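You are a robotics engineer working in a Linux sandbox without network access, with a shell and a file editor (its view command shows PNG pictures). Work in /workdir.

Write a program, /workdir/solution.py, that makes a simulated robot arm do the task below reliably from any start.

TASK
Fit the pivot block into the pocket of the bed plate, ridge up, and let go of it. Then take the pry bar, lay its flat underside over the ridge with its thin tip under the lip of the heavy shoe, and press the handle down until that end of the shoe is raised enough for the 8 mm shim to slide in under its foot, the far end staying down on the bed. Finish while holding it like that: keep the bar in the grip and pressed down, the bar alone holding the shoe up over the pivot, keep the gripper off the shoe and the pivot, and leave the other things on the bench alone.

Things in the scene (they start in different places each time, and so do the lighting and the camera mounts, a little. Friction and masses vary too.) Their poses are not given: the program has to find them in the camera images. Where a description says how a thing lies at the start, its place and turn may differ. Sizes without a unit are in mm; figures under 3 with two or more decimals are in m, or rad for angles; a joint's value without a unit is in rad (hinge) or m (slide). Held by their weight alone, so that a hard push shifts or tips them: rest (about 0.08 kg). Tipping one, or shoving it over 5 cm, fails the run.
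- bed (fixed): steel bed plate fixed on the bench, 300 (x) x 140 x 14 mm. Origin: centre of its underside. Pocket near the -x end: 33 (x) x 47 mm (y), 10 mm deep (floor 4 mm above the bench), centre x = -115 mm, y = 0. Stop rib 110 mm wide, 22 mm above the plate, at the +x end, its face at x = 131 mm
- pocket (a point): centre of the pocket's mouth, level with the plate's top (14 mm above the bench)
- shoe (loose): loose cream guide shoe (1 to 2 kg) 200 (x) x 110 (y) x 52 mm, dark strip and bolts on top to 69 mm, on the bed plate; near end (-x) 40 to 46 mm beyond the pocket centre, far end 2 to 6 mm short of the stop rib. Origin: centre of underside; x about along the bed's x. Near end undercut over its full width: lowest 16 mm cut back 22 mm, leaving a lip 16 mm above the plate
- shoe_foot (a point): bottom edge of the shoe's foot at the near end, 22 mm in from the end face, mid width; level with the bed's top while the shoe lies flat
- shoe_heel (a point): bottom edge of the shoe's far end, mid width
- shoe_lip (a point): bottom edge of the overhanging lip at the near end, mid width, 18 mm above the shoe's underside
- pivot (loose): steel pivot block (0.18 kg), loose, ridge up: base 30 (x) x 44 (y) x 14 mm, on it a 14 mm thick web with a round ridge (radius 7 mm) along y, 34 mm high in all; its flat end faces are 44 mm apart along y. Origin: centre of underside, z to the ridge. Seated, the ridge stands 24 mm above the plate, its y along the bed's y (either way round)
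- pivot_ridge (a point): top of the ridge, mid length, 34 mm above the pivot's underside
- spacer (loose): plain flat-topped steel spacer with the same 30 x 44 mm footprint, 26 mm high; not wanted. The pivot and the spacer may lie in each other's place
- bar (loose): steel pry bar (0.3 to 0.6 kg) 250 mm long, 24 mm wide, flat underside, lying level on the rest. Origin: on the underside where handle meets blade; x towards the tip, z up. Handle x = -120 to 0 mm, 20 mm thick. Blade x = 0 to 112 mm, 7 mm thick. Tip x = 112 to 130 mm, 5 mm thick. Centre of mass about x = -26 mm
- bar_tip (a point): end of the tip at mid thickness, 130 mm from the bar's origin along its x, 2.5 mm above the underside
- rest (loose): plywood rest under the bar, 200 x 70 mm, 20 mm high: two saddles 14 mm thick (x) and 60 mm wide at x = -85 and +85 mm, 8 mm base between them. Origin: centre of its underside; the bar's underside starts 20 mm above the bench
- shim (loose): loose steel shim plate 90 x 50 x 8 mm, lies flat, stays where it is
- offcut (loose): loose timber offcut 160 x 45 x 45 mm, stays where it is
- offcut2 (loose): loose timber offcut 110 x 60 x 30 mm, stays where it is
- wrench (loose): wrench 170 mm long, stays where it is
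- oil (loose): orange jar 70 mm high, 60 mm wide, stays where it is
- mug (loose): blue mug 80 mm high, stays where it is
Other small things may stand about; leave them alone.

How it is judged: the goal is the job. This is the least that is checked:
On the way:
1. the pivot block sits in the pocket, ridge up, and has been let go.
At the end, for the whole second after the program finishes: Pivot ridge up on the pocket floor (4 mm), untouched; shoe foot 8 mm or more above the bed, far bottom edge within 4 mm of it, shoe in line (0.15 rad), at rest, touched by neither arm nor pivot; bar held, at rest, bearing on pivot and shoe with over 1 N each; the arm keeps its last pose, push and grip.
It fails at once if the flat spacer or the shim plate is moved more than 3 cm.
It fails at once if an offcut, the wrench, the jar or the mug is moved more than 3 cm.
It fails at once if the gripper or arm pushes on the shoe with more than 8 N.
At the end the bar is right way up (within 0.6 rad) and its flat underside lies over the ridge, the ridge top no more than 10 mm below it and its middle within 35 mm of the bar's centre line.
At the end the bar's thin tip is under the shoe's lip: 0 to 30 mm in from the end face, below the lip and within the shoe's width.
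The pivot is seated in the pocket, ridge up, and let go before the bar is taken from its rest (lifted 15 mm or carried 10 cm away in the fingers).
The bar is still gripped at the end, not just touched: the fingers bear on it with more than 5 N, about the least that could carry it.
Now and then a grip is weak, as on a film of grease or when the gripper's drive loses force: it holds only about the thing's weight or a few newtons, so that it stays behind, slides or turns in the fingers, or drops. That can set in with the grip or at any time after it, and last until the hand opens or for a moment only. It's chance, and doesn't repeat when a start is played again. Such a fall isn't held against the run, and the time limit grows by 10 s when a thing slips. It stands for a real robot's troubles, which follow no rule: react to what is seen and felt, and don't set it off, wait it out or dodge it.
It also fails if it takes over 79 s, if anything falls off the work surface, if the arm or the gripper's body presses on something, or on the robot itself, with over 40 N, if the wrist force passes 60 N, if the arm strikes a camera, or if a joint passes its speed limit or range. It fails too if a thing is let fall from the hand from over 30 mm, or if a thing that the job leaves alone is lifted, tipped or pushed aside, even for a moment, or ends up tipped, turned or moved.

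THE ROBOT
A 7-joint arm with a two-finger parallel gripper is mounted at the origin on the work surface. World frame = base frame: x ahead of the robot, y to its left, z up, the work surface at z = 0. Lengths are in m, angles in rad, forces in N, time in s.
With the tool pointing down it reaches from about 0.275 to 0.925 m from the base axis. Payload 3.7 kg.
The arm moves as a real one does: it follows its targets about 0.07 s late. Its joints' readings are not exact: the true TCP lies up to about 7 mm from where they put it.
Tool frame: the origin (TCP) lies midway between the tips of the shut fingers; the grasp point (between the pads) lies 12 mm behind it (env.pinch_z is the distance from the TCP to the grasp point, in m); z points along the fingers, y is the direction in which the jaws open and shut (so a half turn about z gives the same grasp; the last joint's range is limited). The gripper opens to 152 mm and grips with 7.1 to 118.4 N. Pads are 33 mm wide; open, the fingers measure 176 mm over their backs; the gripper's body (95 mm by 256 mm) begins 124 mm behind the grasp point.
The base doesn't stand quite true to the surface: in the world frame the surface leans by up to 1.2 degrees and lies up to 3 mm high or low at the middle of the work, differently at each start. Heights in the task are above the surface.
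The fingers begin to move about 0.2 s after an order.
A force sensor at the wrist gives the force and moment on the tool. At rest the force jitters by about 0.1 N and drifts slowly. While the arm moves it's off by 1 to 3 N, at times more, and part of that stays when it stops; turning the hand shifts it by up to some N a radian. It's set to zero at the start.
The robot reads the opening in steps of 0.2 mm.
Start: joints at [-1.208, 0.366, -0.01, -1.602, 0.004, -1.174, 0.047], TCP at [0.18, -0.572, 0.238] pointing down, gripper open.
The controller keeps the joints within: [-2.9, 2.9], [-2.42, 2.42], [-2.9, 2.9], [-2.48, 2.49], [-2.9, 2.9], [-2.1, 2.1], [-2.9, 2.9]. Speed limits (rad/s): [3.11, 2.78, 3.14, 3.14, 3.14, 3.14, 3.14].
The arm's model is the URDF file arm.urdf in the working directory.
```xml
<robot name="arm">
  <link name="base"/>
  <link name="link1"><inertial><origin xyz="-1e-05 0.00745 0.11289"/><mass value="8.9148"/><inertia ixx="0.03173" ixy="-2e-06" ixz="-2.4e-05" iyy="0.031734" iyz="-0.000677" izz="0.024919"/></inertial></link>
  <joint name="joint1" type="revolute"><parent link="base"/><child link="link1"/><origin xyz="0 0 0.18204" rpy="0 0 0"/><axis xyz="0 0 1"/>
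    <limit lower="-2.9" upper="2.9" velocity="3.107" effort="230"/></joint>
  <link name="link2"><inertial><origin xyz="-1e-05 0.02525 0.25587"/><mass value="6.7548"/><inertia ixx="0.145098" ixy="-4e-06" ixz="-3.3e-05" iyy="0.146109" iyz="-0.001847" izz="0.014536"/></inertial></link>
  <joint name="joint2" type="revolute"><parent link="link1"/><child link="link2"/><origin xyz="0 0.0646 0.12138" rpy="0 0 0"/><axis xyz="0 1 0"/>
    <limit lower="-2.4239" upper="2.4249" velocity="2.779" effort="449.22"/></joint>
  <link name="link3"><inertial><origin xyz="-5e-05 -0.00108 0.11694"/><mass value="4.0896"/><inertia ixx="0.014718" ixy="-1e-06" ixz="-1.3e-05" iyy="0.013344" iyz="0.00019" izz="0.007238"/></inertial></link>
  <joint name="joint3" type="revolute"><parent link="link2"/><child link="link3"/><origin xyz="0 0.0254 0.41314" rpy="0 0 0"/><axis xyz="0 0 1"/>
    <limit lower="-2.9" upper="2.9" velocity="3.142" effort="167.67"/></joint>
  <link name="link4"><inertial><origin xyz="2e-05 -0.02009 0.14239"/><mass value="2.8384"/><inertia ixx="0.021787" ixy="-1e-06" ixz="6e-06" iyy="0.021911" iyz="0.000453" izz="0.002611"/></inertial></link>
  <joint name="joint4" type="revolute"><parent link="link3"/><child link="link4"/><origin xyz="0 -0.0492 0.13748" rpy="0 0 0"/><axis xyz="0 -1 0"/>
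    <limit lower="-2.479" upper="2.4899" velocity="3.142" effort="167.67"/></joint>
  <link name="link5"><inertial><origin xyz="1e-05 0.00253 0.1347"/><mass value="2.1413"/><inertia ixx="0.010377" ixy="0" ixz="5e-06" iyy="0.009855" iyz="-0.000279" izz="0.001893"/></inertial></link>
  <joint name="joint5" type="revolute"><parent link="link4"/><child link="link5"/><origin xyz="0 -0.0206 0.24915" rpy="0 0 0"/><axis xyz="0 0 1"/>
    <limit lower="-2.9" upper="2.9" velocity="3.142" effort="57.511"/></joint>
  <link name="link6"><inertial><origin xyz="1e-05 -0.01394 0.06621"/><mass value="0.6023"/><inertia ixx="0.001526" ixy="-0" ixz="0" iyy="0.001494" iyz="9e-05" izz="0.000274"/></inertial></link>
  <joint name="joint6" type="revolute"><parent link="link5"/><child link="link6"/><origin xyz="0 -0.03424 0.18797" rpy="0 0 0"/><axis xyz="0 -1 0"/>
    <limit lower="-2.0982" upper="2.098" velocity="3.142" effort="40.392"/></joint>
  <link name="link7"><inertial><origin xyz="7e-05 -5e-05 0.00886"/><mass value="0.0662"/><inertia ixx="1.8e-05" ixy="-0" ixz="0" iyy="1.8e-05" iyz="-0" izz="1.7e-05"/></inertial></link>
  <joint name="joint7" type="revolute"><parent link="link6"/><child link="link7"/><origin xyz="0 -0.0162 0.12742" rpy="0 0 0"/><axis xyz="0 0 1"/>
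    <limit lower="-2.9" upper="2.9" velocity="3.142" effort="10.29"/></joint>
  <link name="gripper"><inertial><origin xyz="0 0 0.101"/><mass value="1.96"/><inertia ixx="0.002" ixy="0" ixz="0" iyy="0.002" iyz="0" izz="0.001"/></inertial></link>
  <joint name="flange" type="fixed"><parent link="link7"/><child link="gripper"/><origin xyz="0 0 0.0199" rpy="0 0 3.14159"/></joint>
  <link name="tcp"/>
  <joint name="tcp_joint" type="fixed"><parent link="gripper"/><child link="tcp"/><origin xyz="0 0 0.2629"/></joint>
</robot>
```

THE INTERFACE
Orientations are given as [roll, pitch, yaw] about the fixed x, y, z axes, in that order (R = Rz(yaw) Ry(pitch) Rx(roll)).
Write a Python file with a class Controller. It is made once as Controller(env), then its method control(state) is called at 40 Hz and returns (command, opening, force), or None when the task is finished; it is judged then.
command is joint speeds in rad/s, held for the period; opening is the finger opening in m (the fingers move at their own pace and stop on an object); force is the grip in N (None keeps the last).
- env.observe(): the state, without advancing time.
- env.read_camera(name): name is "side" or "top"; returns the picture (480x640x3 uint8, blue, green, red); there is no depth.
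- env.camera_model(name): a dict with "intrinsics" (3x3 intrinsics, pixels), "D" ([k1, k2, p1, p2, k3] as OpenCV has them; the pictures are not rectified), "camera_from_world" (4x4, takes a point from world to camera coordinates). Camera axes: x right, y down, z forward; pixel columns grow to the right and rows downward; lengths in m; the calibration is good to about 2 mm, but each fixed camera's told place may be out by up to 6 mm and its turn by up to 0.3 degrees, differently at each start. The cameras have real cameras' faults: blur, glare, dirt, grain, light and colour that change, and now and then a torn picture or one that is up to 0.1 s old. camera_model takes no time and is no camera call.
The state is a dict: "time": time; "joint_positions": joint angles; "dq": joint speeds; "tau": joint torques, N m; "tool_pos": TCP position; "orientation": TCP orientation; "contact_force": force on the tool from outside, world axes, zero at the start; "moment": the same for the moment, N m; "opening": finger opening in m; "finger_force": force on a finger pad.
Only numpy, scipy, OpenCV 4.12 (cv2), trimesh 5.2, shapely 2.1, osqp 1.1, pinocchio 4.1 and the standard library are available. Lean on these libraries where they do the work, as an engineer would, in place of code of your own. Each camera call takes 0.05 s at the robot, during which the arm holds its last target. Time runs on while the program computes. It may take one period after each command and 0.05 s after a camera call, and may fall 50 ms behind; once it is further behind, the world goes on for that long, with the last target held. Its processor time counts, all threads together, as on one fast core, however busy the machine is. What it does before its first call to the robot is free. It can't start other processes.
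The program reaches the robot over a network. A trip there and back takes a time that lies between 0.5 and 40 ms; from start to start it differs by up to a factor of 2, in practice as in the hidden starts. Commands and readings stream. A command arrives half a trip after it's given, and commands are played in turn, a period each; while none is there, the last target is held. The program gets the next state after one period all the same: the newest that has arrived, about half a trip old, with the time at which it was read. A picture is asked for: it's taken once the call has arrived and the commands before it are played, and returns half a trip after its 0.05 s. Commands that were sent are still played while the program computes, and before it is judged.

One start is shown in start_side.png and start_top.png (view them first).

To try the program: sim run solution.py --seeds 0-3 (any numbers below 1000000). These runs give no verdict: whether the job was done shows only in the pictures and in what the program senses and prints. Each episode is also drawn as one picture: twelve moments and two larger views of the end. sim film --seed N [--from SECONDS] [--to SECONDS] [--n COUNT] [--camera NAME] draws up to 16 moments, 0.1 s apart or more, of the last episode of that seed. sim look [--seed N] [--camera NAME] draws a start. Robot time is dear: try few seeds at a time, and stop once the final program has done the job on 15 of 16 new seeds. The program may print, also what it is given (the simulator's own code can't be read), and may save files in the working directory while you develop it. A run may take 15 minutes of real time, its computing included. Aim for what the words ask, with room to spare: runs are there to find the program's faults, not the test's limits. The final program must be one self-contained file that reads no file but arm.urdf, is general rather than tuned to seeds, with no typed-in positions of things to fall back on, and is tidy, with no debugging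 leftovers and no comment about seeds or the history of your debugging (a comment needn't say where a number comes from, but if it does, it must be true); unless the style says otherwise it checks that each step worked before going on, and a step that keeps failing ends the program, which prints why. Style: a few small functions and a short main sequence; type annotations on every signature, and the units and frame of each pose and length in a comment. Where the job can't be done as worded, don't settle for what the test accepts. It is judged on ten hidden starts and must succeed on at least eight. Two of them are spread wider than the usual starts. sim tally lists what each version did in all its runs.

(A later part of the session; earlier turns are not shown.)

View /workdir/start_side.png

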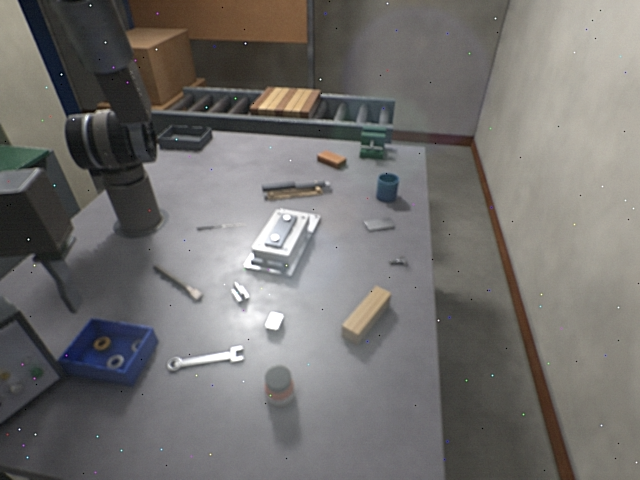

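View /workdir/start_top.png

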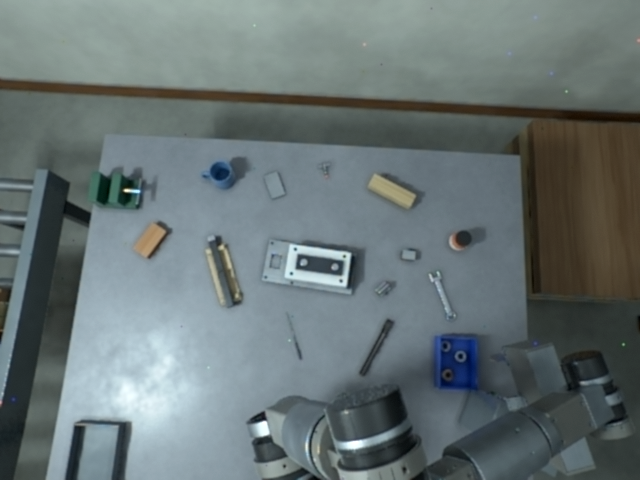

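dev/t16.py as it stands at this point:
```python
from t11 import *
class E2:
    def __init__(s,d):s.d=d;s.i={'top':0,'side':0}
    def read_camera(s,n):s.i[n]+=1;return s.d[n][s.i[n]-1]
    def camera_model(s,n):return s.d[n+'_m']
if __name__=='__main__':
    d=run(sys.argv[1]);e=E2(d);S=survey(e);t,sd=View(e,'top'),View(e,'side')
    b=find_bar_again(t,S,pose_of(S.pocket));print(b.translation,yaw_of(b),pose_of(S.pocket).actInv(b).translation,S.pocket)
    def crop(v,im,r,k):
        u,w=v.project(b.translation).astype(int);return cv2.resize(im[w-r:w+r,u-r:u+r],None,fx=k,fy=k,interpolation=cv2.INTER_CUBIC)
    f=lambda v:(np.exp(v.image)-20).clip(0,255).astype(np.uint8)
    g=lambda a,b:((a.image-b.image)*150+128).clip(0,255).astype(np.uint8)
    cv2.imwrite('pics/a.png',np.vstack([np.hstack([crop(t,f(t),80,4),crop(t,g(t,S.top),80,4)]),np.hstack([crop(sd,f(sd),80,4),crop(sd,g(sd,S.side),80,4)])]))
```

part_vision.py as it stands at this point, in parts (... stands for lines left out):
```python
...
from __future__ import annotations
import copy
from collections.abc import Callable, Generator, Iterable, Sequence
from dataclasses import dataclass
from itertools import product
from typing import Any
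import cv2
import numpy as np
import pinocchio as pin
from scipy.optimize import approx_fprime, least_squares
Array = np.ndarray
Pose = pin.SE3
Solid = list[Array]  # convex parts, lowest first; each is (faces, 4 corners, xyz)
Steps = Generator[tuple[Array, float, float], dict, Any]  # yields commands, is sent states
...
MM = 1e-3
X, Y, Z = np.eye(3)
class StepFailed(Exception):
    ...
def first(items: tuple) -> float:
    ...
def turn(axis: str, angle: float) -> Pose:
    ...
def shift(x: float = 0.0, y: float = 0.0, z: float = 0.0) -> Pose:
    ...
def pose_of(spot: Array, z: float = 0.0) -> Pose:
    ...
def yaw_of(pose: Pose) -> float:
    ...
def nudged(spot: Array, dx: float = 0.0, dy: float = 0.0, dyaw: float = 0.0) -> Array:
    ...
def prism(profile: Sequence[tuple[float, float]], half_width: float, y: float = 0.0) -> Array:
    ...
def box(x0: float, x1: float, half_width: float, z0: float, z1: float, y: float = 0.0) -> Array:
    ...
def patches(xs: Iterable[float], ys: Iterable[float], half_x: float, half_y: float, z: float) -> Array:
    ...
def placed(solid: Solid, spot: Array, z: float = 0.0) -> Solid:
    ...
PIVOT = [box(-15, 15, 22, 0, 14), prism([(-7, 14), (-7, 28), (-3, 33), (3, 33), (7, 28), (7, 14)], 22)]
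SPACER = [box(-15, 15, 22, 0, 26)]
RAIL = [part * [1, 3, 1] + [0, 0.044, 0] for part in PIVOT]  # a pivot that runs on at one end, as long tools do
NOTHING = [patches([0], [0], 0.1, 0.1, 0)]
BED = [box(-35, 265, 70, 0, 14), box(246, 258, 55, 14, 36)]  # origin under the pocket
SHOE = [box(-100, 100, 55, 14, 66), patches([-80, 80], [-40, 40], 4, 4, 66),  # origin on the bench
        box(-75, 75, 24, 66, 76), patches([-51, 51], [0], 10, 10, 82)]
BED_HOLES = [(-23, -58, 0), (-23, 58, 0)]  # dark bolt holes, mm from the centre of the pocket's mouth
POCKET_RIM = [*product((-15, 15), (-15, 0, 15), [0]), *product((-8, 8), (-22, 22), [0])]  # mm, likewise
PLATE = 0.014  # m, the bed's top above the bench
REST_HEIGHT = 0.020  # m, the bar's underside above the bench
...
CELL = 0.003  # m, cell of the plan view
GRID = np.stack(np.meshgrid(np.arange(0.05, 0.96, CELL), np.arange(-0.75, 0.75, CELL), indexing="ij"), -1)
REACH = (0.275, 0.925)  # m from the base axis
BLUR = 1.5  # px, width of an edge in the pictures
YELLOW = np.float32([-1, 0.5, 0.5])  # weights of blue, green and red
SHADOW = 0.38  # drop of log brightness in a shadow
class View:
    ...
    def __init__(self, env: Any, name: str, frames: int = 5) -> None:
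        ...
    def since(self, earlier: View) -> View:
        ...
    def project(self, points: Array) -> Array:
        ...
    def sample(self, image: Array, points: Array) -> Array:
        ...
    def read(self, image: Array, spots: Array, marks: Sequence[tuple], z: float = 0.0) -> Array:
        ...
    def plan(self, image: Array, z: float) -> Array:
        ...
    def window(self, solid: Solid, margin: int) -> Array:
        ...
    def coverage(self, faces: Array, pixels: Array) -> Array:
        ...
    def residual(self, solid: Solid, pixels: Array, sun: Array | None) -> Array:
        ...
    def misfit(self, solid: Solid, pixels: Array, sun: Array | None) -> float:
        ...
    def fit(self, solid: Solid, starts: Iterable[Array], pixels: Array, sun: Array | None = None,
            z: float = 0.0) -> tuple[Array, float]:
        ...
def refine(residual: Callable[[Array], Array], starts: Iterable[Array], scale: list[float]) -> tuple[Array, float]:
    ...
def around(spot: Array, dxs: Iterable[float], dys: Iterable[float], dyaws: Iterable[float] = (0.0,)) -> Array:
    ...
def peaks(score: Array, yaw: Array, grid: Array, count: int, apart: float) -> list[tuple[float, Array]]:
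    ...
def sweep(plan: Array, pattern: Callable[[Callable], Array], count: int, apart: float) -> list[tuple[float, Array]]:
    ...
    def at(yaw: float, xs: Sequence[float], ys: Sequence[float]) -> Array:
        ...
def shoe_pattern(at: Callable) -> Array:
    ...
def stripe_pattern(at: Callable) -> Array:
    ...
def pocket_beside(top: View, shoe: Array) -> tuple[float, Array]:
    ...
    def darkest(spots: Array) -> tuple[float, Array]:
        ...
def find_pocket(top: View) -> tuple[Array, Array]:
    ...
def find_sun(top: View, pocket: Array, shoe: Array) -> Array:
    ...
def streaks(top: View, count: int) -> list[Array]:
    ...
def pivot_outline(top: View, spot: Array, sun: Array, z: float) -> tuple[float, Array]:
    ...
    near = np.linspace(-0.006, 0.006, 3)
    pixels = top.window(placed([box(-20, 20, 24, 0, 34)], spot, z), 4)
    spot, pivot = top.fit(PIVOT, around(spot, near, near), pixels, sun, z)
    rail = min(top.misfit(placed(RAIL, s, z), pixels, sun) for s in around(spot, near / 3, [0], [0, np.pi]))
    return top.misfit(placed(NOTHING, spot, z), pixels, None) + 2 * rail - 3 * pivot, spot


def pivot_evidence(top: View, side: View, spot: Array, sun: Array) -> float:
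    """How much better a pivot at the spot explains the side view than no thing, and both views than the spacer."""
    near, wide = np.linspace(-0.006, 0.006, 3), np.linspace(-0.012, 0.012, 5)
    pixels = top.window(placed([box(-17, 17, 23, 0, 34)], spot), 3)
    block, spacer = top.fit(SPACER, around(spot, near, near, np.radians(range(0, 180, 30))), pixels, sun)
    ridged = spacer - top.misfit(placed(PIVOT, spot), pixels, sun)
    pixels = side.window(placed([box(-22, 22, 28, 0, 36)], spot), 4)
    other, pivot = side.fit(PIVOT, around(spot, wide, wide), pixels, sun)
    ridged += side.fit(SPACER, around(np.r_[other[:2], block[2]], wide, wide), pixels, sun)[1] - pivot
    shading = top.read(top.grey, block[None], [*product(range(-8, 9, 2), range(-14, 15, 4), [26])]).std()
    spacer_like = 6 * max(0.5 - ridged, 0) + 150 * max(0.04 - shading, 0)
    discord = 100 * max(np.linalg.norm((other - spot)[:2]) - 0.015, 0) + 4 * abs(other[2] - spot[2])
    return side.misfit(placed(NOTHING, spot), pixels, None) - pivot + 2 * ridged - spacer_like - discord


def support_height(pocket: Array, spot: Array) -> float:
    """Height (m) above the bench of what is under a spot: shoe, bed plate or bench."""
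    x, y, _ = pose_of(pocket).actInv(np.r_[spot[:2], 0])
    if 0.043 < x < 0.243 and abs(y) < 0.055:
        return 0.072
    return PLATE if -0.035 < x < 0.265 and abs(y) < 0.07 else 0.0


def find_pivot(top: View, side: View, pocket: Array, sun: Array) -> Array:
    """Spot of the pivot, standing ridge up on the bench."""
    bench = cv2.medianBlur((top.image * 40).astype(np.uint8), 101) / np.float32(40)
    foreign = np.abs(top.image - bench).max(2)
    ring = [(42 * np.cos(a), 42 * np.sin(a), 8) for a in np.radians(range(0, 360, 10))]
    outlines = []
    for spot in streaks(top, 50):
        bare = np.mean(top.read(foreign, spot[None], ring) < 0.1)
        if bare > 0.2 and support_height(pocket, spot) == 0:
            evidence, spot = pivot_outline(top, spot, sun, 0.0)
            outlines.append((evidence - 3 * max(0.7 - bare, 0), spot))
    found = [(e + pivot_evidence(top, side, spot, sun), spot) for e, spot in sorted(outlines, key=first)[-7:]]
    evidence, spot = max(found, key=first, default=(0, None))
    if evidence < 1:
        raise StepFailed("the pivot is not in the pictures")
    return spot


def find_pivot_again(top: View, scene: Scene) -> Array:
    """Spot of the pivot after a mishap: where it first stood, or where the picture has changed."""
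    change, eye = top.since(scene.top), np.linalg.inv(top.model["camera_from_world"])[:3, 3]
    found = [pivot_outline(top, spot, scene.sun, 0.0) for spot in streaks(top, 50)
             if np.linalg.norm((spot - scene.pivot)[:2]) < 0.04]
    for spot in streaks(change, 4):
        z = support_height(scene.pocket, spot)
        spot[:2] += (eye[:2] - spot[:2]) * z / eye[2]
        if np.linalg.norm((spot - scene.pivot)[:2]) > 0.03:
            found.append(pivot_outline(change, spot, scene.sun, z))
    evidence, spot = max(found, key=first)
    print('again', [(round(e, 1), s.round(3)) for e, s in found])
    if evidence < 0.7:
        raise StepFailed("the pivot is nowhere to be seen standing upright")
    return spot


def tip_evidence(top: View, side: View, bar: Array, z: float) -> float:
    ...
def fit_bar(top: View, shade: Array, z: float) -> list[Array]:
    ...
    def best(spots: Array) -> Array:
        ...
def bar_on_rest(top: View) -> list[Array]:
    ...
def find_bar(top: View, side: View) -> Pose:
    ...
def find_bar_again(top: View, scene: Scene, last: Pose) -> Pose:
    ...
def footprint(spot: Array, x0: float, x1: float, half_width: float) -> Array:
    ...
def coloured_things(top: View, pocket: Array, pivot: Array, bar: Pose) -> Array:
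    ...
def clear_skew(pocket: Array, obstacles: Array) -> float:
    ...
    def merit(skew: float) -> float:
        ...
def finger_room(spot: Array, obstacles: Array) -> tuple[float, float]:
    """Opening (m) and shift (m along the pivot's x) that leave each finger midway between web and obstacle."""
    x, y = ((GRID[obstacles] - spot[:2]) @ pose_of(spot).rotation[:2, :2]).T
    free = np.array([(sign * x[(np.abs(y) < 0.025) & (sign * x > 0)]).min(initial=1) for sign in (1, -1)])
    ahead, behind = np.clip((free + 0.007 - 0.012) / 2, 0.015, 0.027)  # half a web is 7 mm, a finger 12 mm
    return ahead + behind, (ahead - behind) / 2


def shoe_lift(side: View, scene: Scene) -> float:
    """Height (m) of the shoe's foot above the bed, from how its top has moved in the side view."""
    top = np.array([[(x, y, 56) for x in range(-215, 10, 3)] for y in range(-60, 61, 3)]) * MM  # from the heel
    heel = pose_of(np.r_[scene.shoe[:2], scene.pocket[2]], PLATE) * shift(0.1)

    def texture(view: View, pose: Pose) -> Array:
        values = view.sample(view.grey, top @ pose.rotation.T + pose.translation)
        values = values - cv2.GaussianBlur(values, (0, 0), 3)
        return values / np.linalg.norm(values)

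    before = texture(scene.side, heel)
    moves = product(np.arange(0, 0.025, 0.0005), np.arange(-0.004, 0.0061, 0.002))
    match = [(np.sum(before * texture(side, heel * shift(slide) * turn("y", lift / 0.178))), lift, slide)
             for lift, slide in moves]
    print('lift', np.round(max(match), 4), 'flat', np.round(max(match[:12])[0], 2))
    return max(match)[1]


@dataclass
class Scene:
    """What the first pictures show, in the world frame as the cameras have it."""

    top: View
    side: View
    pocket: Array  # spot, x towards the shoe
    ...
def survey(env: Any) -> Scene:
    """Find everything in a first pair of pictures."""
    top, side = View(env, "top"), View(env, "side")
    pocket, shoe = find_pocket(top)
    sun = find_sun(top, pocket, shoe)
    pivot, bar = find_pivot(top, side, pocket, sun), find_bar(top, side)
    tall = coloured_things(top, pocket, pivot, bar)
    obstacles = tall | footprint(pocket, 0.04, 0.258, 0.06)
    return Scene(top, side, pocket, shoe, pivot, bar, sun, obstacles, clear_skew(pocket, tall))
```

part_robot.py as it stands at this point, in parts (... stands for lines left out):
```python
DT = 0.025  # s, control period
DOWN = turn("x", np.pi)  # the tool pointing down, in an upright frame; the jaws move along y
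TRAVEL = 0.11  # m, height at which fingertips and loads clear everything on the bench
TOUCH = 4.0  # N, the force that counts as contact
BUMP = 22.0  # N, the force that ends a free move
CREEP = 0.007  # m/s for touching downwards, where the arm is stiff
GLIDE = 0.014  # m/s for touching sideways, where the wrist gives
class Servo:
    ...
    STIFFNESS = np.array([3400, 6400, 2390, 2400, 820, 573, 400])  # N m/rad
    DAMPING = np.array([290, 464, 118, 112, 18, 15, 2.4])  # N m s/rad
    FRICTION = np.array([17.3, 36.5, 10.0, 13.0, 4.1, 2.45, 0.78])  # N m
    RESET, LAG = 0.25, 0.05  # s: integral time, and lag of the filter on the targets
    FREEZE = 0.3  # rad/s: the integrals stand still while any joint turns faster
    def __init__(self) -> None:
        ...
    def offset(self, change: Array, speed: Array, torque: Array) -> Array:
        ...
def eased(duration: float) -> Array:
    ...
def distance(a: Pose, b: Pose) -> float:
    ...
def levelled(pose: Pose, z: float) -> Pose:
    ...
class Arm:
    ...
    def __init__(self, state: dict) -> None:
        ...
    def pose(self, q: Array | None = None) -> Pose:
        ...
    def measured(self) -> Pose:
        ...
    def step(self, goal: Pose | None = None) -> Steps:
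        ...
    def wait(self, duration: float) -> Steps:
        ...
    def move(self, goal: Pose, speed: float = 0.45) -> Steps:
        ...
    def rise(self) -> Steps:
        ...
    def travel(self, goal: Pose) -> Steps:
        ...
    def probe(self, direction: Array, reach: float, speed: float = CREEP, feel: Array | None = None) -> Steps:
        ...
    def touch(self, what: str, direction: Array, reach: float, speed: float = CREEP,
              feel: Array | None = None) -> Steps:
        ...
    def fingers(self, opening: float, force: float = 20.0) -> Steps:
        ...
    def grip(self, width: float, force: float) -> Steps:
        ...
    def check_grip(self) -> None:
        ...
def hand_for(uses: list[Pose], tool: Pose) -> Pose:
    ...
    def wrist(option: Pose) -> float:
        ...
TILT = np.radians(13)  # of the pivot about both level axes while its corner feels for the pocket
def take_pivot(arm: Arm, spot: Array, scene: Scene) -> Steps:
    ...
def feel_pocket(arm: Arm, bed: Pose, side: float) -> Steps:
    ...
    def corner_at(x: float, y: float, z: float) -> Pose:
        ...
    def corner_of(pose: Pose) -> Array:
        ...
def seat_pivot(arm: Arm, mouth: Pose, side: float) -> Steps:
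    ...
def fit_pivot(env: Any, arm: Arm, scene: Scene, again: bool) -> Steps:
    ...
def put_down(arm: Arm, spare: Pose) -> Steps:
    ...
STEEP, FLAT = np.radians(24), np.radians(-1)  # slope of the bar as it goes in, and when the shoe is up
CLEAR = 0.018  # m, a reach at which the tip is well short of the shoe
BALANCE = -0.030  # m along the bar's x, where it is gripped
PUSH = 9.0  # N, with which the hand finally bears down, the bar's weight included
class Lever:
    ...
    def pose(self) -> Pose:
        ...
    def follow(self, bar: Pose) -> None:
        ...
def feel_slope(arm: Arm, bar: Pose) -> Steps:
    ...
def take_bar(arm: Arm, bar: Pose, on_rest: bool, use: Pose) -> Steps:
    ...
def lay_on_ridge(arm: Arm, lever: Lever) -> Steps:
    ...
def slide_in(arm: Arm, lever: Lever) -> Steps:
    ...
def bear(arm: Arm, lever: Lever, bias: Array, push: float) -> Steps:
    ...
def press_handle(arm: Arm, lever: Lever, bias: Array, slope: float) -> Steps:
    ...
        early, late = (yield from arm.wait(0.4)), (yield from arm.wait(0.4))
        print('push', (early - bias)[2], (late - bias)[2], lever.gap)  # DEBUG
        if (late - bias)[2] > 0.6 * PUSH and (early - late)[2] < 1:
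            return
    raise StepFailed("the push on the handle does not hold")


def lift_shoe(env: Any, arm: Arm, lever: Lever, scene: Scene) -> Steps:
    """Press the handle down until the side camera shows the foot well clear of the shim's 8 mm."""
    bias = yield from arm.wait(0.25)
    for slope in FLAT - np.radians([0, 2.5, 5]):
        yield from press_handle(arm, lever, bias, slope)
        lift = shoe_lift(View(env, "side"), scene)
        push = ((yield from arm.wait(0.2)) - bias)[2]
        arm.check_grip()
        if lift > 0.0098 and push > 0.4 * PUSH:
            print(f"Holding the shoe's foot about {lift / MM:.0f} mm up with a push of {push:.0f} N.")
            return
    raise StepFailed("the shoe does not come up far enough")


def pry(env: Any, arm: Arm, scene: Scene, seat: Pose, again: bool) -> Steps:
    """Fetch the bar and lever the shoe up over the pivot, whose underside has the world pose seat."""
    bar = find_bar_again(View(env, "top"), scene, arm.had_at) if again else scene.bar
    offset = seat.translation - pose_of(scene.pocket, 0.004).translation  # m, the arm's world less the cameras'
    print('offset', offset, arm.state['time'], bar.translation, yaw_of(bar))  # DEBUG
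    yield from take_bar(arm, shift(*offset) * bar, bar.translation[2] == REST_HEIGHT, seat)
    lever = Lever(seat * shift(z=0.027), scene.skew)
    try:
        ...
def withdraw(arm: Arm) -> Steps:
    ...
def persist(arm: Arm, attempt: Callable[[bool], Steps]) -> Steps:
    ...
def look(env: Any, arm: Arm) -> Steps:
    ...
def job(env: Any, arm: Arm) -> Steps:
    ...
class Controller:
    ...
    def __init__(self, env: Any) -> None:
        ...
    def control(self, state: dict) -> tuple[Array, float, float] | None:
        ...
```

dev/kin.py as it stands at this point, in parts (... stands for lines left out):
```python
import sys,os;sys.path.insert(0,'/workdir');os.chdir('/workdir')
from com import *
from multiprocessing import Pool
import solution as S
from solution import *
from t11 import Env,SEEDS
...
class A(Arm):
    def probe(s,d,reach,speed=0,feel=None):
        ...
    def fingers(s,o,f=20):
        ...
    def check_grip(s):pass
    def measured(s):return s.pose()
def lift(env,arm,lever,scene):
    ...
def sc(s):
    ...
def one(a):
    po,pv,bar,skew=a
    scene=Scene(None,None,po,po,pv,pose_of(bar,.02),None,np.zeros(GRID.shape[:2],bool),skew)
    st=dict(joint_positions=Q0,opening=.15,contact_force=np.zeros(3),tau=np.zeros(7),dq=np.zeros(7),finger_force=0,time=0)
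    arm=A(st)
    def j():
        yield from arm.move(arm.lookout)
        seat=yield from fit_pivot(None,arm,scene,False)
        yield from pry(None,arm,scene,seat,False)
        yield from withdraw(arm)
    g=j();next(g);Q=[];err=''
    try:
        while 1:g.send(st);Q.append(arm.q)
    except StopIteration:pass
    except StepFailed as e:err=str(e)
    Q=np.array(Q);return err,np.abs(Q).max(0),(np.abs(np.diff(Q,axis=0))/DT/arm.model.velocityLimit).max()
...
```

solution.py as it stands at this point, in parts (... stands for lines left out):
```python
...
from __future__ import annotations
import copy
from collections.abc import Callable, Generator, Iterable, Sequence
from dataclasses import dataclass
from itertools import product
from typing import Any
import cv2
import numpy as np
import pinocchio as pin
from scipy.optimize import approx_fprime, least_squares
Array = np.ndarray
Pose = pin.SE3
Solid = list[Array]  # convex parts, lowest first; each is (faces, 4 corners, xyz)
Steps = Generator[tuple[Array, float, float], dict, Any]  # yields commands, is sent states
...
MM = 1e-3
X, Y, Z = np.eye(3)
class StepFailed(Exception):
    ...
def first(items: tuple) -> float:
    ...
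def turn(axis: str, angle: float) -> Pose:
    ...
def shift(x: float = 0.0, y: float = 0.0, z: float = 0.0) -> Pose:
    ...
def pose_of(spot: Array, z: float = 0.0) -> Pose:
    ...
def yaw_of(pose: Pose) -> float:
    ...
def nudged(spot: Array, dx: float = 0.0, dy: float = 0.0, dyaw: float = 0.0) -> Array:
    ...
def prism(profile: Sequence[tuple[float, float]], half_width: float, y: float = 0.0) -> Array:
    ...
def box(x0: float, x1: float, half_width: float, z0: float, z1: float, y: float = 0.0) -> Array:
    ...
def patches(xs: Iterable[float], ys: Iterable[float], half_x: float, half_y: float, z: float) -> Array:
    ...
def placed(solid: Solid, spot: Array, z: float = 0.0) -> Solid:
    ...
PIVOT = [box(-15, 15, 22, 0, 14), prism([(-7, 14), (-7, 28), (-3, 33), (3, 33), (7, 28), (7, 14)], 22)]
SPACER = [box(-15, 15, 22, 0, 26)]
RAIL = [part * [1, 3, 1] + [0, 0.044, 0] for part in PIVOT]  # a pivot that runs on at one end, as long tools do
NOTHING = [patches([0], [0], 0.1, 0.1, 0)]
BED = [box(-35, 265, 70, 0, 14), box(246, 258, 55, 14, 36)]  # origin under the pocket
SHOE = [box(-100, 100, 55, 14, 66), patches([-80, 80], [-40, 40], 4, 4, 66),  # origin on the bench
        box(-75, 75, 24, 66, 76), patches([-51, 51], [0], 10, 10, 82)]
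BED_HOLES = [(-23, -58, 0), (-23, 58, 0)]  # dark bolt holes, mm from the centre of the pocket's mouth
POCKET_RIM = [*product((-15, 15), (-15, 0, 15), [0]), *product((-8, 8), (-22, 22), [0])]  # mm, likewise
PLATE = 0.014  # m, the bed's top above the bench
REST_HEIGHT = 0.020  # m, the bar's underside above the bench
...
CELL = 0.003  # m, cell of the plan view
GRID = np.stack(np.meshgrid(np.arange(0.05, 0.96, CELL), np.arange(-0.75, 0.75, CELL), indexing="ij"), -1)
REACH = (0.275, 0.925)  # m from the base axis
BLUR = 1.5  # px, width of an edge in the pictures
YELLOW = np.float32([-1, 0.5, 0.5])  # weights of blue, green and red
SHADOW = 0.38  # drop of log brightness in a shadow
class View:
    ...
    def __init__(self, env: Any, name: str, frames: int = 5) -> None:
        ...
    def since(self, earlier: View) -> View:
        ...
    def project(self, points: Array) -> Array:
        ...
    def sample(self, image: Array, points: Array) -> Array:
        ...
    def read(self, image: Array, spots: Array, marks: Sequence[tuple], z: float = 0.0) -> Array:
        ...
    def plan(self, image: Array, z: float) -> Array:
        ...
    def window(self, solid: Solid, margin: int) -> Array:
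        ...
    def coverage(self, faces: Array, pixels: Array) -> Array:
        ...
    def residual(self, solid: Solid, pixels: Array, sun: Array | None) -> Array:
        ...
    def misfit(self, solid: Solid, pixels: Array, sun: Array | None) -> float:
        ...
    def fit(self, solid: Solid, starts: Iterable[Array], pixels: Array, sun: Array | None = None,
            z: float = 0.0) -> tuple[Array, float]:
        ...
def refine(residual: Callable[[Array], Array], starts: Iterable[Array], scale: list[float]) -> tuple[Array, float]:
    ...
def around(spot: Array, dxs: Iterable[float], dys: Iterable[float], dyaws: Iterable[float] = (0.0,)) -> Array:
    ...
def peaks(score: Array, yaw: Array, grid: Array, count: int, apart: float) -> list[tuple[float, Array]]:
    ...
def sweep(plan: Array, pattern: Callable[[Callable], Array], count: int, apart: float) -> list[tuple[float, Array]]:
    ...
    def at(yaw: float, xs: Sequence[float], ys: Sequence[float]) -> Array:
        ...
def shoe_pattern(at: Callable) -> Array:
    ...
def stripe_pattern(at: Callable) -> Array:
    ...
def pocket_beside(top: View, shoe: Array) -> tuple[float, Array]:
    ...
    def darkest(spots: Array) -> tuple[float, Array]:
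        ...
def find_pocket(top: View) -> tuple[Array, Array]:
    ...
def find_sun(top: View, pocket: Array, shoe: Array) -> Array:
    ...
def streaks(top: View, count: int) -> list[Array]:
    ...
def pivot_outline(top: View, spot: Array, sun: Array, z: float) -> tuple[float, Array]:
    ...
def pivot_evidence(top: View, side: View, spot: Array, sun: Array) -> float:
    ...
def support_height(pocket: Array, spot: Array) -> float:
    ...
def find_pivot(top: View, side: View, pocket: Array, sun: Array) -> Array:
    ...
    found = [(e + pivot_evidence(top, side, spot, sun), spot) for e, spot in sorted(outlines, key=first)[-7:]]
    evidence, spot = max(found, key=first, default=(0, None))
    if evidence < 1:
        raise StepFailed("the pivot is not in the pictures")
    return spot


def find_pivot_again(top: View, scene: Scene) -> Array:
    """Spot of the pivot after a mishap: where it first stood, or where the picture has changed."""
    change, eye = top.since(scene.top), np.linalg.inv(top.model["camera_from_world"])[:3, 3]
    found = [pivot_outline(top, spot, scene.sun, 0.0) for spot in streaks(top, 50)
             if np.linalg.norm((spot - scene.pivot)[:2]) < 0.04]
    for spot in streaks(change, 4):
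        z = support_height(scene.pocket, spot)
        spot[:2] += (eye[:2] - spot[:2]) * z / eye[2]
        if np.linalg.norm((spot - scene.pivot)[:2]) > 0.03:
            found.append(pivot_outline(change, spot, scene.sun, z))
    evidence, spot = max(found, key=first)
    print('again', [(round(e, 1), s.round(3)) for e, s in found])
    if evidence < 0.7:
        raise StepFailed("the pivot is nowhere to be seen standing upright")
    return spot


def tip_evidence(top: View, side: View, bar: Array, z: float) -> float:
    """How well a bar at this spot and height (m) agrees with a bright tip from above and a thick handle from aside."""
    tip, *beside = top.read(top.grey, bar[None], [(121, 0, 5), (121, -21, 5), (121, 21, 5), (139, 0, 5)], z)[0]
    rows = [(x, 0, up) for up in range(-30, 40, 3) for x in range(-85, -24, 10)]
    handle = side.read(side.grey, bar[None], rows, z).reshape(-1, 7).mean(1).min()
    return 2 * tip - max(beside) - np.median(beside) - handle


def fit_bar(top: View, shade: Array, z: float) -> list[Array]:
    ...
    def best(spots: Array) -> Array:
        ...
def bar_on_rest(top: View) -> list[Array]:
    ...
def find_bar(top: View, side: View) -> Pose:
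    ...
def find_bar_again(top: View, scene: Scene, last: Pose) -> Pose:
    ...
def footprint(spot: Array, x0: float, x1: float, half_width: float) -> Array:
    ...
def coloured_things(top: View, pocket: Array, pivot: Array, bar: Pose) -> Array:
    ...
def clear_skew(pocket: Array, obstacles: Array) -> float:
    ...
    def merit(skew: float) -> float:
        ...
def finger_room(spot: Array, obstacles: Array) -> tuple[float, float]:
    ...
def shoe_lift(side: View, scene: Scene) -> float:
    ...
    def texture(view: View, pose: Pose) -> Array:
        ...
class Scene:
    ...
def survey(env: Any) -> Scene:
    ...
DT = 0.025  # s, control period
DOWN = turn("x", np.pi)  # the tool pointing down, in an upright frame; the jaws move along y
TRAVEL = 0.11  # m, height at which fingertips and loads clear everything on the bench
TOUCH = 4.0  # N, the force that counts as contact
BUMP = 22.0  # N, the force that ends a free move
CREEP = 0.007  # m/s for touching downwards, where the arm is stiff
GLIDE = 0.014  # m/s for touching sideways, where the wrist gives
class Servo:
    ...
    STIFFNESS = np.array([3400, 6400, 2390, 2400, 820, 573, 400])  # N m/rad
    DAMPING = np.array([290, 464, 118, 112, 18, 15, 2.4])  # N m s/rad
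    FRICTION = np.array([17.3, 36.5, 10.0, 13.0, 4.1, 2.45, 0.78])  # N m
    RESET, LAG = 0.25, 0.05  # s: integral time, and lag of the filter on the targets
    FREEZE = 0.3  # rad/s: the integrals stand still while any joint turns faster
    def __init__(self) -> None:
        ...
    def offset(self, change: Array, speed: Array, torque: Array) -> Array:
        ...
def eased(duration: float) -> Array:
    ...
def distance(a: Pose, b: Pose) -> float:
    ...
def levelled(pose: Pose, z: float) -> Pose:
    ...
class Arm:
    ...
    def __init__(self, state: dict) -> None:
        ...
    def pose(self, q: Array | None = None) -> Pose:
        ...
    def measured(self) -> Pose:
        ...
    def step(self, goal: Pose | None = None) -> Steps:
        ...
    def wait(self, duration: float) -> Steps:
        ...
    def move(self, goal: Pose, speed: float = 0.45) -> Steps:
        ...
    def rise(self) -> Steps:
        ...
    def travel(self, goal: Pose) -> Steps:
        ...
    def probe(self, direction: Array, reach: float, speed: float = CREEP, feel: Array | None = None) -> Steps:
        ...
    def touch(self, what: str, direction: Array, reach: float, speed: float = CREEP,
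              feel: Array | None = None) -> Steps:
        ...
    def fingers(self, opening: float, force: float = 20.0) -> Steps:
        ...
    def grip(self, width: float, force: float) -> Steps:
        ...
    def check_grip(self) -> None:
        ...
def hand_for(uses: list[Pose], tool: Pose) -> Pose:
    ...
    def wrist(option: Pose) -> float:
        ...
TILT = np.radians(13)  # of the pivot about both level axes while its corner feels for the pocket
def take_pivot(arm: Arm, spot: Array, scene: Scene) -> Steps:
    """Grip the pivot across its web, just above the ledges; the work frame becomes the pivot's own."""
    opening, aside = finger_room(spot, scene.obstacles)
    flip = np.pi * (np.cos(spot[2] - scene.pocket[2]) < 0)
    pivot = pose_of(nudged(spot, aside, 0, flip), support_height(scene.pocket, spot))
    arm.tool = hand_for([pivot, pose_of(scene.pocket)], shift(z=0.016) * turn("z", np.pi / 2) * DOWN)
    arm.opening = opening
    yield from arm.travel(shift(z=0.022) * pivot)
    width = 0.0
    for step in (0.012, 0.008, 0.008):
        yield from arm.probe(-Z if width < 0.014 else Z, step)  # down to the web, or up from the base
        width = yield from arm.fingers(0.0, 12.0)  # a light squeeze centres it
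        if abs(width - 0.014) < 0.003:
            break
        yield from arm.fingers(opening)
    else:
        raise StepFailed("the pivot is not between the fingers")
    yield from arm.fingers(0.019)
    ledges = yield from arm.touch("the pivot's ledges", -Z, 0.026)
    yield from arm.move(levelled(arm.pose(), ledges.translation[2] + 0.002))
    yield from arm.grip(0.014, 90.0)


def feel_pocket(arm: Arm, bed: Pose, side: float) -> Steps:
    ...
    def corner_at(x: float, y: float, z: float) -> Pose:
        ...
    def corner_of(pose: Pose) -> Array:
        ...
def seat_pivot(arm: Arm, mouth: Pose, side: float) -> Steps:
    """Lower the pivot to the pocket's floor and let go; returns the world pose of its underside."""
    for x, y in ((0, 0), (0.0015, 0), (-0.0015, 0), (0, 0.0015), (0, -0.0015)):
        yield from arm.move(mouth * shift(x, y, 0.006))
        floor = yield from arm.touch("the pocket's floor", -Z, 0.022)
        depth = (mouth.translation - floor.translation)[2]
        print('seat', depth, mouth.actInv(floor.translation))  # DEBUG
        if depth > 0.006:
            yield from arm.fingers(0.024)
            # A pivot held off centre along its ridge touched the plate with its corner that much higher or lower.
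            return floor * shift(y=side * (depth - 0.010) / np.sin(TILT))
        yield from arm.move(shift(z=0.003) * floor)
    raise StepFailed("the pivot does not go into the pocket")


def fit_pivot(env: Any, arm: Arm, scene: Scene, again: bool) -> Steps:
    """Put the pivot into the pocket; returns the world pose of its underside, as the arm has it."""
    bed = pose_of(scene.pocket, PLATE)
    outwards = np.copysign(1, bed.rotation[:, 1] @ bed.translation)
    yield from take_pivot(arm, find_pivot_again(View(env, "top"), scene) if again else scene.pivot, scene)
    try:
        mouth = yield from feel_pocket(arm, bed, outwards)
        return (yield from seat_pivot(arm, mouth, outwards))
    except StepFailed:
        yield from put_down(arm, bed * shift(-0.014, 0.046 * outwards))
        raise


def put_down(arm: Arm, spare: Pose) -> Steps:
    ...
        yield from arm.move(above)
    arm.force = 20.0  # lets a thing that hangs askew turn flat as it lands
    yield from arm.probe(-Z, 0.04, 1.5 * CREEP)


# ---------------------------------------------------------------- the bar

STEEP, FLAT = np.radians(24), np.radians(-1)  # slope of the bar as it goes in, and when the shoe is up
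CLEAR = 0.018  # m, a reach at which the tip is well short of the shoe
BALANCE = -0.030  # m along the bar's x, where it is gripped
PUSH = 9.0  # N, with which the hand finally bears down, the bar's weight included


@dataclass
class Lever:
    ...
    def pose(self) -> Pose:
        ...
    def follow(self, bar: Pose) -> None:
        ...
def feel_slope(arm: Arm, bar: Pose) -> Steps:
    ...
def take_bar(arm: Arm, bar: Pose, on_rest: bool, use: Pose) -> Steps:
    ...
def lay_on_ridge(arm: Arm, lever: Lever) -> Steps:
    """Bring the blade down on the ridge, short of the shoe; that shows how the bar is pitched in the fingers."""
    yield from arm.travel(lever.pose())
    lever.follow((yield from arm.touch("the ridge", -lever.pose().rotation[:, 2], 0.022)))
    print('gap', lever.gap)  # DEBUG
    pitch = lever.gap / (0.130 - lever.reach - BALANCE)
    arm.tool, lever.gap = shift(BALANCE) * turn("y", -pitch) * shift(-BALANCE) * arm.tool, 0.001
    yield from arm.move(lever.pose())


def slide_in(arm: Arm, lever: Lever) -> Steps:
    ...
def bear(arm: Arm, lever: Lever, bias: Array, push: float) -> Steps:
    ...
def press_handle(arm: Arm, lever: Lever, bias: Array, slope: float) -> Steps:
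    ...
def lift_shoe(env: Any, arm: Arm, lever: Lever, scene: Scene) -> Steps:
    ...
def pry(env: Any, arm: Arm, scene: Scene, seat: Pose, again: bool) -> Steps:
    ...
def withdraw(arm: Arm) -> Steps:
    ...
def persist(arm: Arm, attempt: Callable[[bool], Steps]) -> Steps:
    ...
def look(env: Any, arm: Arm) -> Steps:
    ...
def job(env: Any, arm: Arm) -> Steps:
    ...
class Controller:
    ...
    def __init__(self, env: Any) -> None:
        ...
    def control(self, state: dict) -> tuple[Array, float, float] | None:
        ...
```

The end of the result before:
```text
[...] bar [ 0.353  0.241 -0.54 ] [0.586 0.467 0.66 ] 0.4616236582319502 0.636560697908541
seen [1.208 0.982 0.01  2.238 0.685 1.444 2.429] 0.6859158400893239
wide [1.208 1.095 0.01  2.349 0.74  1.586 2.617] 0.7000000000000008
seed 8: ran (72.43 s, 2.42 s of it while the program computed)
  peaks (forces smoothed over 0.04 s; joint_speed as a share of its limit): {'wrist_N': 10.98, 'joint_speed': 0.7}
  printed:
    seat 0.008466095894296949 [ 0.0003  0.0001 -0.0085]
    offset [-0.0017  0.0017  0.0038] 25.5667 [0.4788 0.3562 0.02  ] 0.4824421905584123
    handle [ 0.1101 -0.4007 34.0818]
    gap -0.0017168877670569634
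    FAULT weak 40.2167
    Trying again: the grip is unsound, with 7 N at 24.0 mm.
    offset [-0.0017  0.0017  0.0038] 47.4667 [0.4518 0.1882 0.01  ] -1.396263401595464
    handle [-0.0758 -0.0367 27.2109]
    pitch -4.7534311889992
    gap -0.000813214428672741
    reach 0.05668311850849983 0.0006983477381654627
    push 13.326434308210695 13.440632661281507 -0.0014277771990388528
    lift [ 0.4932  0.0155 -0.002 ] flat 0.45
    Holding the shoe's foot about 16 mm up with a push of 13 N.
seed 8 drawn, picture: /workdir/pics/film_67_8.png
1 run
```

```bash
cd /workdir && cat > dev/t18.py <<'E'
from t16 import *
T=[]
for s in sys.argv[1:]:
    d=run(s);e=E2(d);S=survey(e);e.i['side']=len(d['side'])-5;sd=View(e,'side');print(s,shoe_lift(sd,S))
    u,w=sd.project(np.r_[S.shoe[:2],.06]).astype(int)
    f=lambda v:cv2.resize((np.exp(v.image)-20).clip(0,255).astype(np.uint8)[w-60:w+60,u-60:u+60],None,fx=4,fy=4,interpolation=cv2.INTER_CUBIC)
    a,b=f(S.side),f(sd);T.append(np.hstack([a,b,np.dstack([a[...,1],b[...,1],b[...,1]])]))
cv2.imwrite('pics/a.png',np.vstack(T))
E
python3 dev/t18.py 8 5
```

View /workdir/pics/a.png

```text
lift [ 0.4932  0.0155 -0.002 ] flat 0.45
8 0.0155
lift [0.8586 0.017  0.    ] flat 0.45
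5 0.017
```

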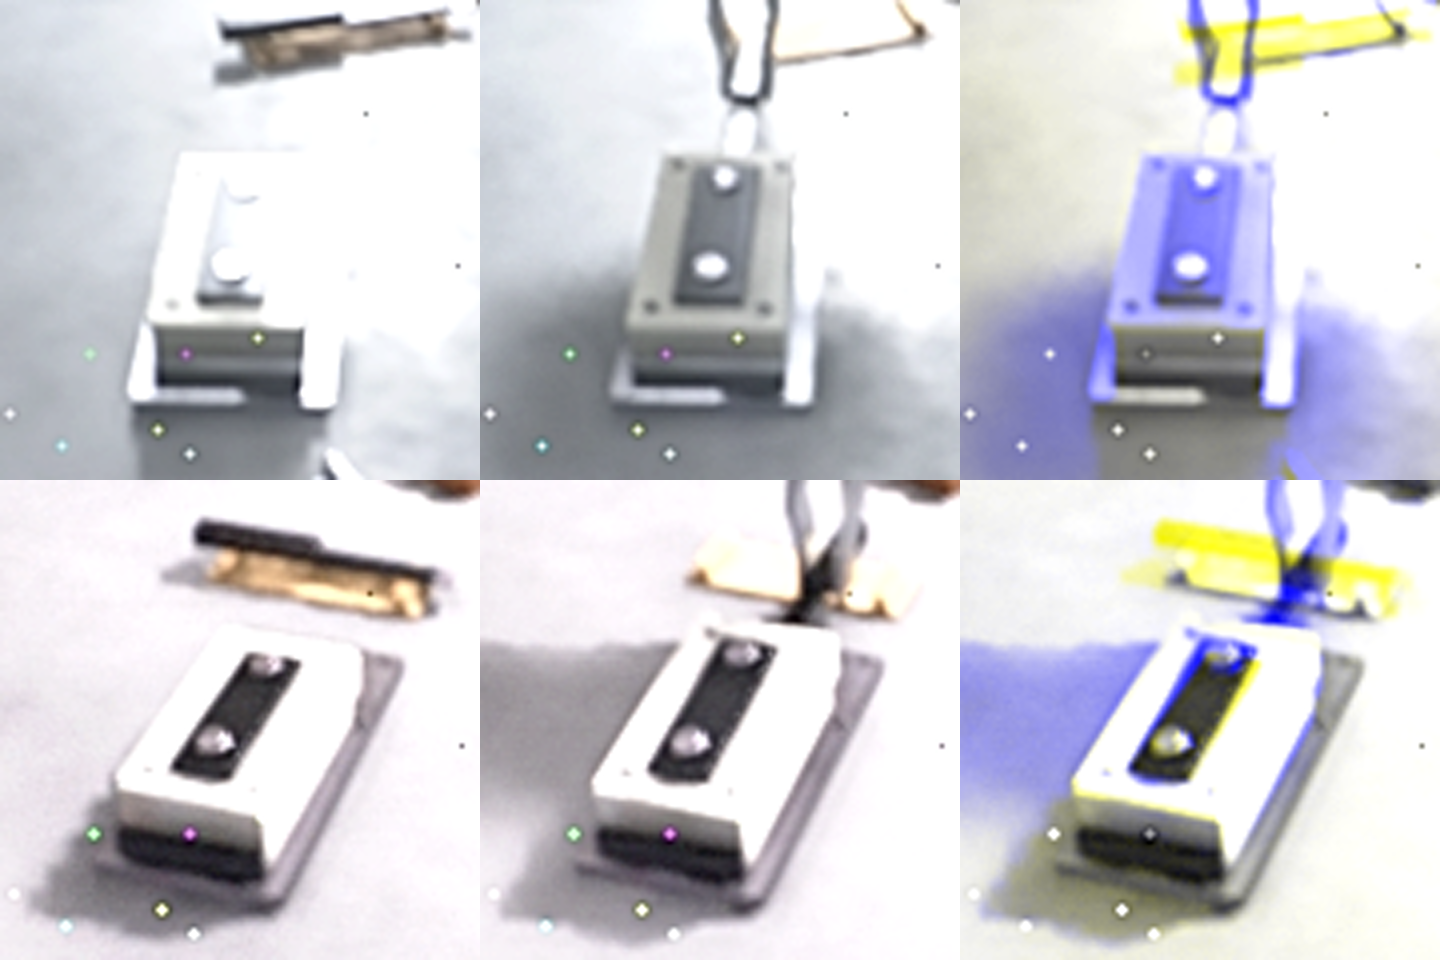

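```bash
cd /workdir && python3 - <<'E'
s=open('part_vision.py').read()
def rep(a,b):
    global s
    assert s.count(a)==1,a
    s=s.replace(a,b)
a=s.index('def shoe_lift');b=s.index('@dataclass')
s=s[:a]+'''def shoe_lift(before: View, after: View, scene: Scene) -> float | None:
    """Height (m) of the shoe's foot above the bed, from two side views; None if glare or shadow hides it."""
    top = np.array([[(x, y, 56) for x in range(-215, 10, 3)] for y in range(-60, 61, 3)]) * MM  # from the heel
    heel = pose_of(np.r_[scene.shoe[:2], scene.pocket[2]], PLATE) * shift(0.1)

    def texture(view: View, pose: Pose) -> Array:
        values = view.sample(view.grey, top @ pose.rotation.T + pose.translation)
        values = values - cv2.GaussianBlur(values, (0, 0), 3)
        return values / (np.linalg.norm(values) + 1e-6)

    flat = texture(before, heel)
    moves = product(np.arange(0, 0.025, 0.0005), np.arange(-0.004, 0.0061, 0.002))
    match, lift = max((np.sum(flat * texture(after, heel * shift(slide) * turn("y", lift / 0.178))), lift)
                      for lift, slide in moves)
    print('lift', match, lift)  # DEBUG
    return lift if match > 0.8 else None


'''+s[b:]
rep("    side: View\n    pocket: Array  #","    pocket: Array  #")
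rep("Scene(top, side, pocket","Scene(top, pocket")
s=s.replace("    print('again', [(round(e, 1), s.round(3)) for e, s in found])\n","    print('again', [(round(e, 1), s.round(3)) for e, s in found])  # DEBUG\n")
rep("evidence, spot = max(found, key=first)\n    print","evidence, spot = max(found, key=first, default=(0, None))\n    print")
open('part_vision.py','w').write(s)
s=open('part_robot.py').read()
a=s.index('def lift_shoe');b=s.index('def pry')
s=s[:a]+'''def lift_shoe(env: Any, arm: Arm, lever: Lever, scene: Scene) -> Steps:
    """Press the handle down, and further if the side camera shows the foot not well clear of the shim's 8 mm."""
    before = View(env, "side")
    bias = yield from arm.wait(0.25)
    for slope in FLAT - np.radians([0, 2.5, 5]):
        yield from press_handle(arm, lever, bias, slope)
        lift = shoe_lift(before, View(env, "side"), scene)
        push = ((yield from arm.wait(0.2)) - bias)[2]
        arm.check_grip()
        if push > 0.4 * PUSH and (lift is None or lift > 0.0098):
            seen = "the camera cannot tell the lift" if lift is None else f"the foot is seen {lift / MM:.0f} mm up"
            print(f"Holding the handle down with {push:.0f} N; {seen}.")
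            return
    raise StepFailed("the shoe does not come up far enough")


'''+s[b:]
open('part_robot.py','w').write(s)
E
sed -i 's/Scene(None,None,/Scene(None,/' dev/kin.py
echo "drop feel_pocket/rise 1 drop lay_on_ridge/rise 1" > dev/fault.txt; EXTRA=dev/fault.py bash dev/run.sh 9; bash dev/run.sh 10 11
```

```text
seed 9: ran (72.93 s, 2.36 s of it while the program computed)
  peaks (forces smoothed over 0.04 s; joint_speed as a share of its limit): {'wrist_N': 14.07, 'joint_speed': 0.58}
  printed:
    FAULT drop 10.1667
    Trying again: the grip is unsound, with 0 N at 19.5 mm.
    again [(4.9, array([ 0.595, -0.294,  1.246])), (0.4, array([ 0.235, -0.667, -0.233])), (1.1, array([ 0.143, -0.691, -0.098])), (0.3, array([ 0.118, -0.341, -1.289]))]
    seat 0.007668537709981259 [ 0.0004  0.0001 -0.0077]
    offset [-0.0089 -0.0025  0.0035] 37.8667 [0.5859 0.2417 0.02  ] -0.4261921905584123
    handle [-0.277   0.3536 35.9609]
    FAULT drop 44.3667
    Trying again: the grip is unsound, with 0 N at 29.5 mm.
    offset [-0.0089 -0.0025  0.0035] 49.8917 [0.5817 0.2359 0.02  ] -0.4188790204786399
    handle [ 0.053  -0.4269 35.9097]
    gap -0.0013058638755309958
    reach 0.05052531145468682 0.0009053240807175415
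    push 11.364313274227378 11.181838701820489 -0.00140082526107479
    lift 0.95035744 0.013000000000000001
    Holding the handle down with 11 N; the foot is seen 13 mm up.
seed 9 drawn, picture: /workdir/pics/film_68_9.png
1 run
seed 10: ran (46.02 s, 1.91 s of it while the program computed)
  peaks (forces smoothed over 0.04 s; joint_speed as a share of its limit): {'wrist_N': 10.58, 'joint_speed': 0.51}
  printed:
    seat 0.01028884419641642 [ 0.0004  0.0001 -0.0103]
    offset [-0.003   0.0005  0.0065] 23.9333 [0.5196 0.3263 0.02  ] -0.14693951023931917
    handle [-0.2968 -0.0196 30.9524]
    gap 0.00012553698484561726
    reach 0.0545941219779385 0.0007559582740968576
    push 9.931271334772504 9.946424713117011 -0.001395824032029405
    lift 0.7424778 0.0115
    Holding the handle down with 10 N; the camera cannot tell the lift.
seed 10 drawn, picture: /workdir/pics/film_69_10.png
1 run
seed 11: ran (52.12 s, 2.32 s of it while the program computed)
  peaks (forces smoothed over 0.04 s; joint_speed as a share of its limit): {'wrist_N': 10.62, 'joint_speed': 0.59}
  printed:
    seat 0.010136401322054893 [ 0.0003  0.0002 -0.0101]
    offset [ 0.0104  0.0026 -0.0002] 27.775 [0.3855 0.2541 0.02  ] 0.5335053606381854
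    handle [ 0.0194 -0.0862 37.1359]
    gap -0.0037850366394782276
    reach 0.05201239166756416 0.0008158650556359986
    push 9.581425215800792 9.611342768765372 -0.0018991942443675215
    lift 0.7717385 0.0125
    Holding the handle down with 10 N; the camera cannot tell the lift.
seed 11 drawn, picture: /workdir/pics/film_70_11.png
1 run
```

```bash
cd /workdir && python3 - <<'E'
s=open('part_vision.py').read()
def rep(a,b):
    global s
    assert s.count(a)==1,a
    s=s.replace(a,b)
a=s.index('def find_pivot_again');b=s.index('def tip_evidence')
s=s[:a]+'''def find_pivot_again(top: View, scene: Scene, last: Pose) -> Array:
    """Spot of the pivot after a mishap: where it first stood, or near the world pose where the fingers last had it."""
    change, eye = top.since(scene.top), np.linalg.inv(top.model["camera_from_world"])[:3, 3]
    found = [pivot_outline(top, spot, scene.sun, 0.0) for spot in streaks(top, 50)
             if np.linalg.norm((spot - scene.pivot)[:2]) < 0.04]
    for spot in streaks(change, 15):
        z = support_height(scene.pocket, spot)
        spot[:2] += (eye[:2] - spot[:2]) * z / eye[2]
        if np.linalg.norm((spot - scene.pivot)[:2]) > 0.03 and np.linalg.norm(spot[:2] - last.translation[:2]) < 0.2:
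            found.append(pivot_outline(change, spot, scene.sun, z))
    evidence, spot = max(found, key=first, default=(0, None))
    print('again', [(round(e, 1), s.round(3)) for e, s in found])  # DEBUG
    if evidence < 0.7:
        raise StepFailed("the pivot is nowhere to be seen standing upright")
    return spot


'''+s[b:]
rep("match > 0.8","match > 0.72")
open('part_vision.py','w').write(s)
s=open('part_robot.py').read()
rep('''    yield from take_pivot(arm, find_pivot_again(View(env, "top"), scene) if again else scene.pivot, scene)
''','''    spot = find_pivot_again(View(env, "top"), scene, arm.had_at) if again else scene.pivot
    yield from take_pivot(arm, spot, scene)
''')
rep("    arm.opening = opening\n","    arm.opening, arm.had_at = opening, pivot\n")
rep("np.radians(24), np.radians(-1)","np.radians(24), np.radians(-1.5)")
rep("    yield from arm.travel(lever.pose())\n","    yield from arm.travel(lever.pose() * shift(-0.012))\n    yield from arm.move(lever.pose())\n")
rep("depth > 0.006","depth > 0.005")
rep("side * (depth - 0.010) / np.sin(TILT)","side * np.clip((depth - 0.010) / np.sin(TILT), -0.012, 0.012)")
open('part_robot.py','w').write(s)
E
cat > dev/run.sh <<'E'
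cd /workdir; cat part_vision.py part_robot.py | grep -v '# DEBUG' > solution.py; cat part_vision.py part_robot.py dev/logger.py ${EXTRA:-} > dev/logged.py
for s in "$@"; do rm -f data/last.pkl; sim run dev/logged.py --seeds $s --film; [ -f data/last.pkl ] && mv data/last.pkl data/r$s.pkl; done
E
bash dev/run.sh 117 23; sim tally | tail -9
```

```text
seed 117: ran (60.93 s, 2.07 s of it while the program computed)
  peaks (forces smoothed over 0.04 s; joint_speed as a share of its limit): {'wrist_N': 10.28, 'joint_speed': 0.5}
  printed:
    Trying again: the pivot is not between the fingers.
    again [(2.6, array([ 0.633, -0.279, -1.497]))]
    seat 0.010913161019626302 [ 0.0001  0.     -0.0109]
    offset [ 0.0024 -0.005   0.0064] 37.675 [0.4457 0.4016 0.02  ] 0.18962634015954638
    handle [-0.3085 -0.11   29.4655]
    gap -0.0025138796057096215
    reach 0.057773638894362295 0.0006392806860804115
    push 9.78471331024824 9.717781367112838 -0.0015231834873590288
    lift 0.53316736 0.0155
    Holding the handle down with 10 N; the camera cannot tell the lift.
seed 117 drawn, picture: /workdir/pics/film_71_117.png
1 run
seed 23: ran (51.33 s, 2.18 s of it while the program computed)
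  peaks (forces smoothed over 0.04 s; joint_speed as a share of its limit): {'wrist_N': 10.13, 'joint_speed': 0.6}
  printed:
    seat 0.005621498962515136 [ 0.0006 -0.0002 -0.0056]
    offset [-0.0006  0.0047  0.012 ] 25.6917 [0.5082 0.3174 0.02  ] -0.432442190558412
    handle [ 0.0042 -0.0145 44.0157]
    gap -0.007146257093737481
    reach 0.05473976358380659 2.9657686180821247e-05
    push 12.020702584418272 12.002676762528452 -0.002678911761138144
    lift 0.70676464 0.009000000000000001
    Holding the handle down with 12 N; the camera cannot tell the lift.
seed 23 drawn, picture: /workdir/pics/film_72_23.png
1 run
version 10, dev/logged.py: 4 runs, on seeds 0,2-4; peak wrist force 13 N, highest fall 0 mm, largest shift of a thing to be left alone 1 mm
version 11, dev/logged.py: 1 runs, on seeds 5; peak wrist force 12 N, highest fall 0 mm, largest shift of a thing to be left alone 0 mm
version 12, dev/logged.py: 2 runs, on seeds 6-7; peak wrist force 12 N, highest fall 0 mm, largest shift of a thing to be left alone 0 mm
version 13, dev/logged.py: 1 runs, on seeds 7; peak wrist force 11 N, highest fall 1 mm, largest shift of a thing to be left alone 0 mm
version 14, dev/logged.py: 1 runs, on seeds 8; peak wrist force 11 N, highest fall 0 mm, largest shift of a thing to be left alone 0 mm
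version 15, dev/logged.py: 1 runs, on seeds 9; peak wrist force 14 N, highest fall 3 mm, largest shift of a thing to be left alone 1 mm
version 16, dev/logged.py: 2 runs, on seeds 10-11; peak wrist force 11 N, highest fall 0 mm, largest shift of a thing to be left alone 0 mm
version 17, dev/logged.py: 2 runs, on seeds 23,117; peak wrist force 10 N, highest fall 1 mm, largest shift of a thing to be left alone 0 mm
The program as it stands hasn't run.
```

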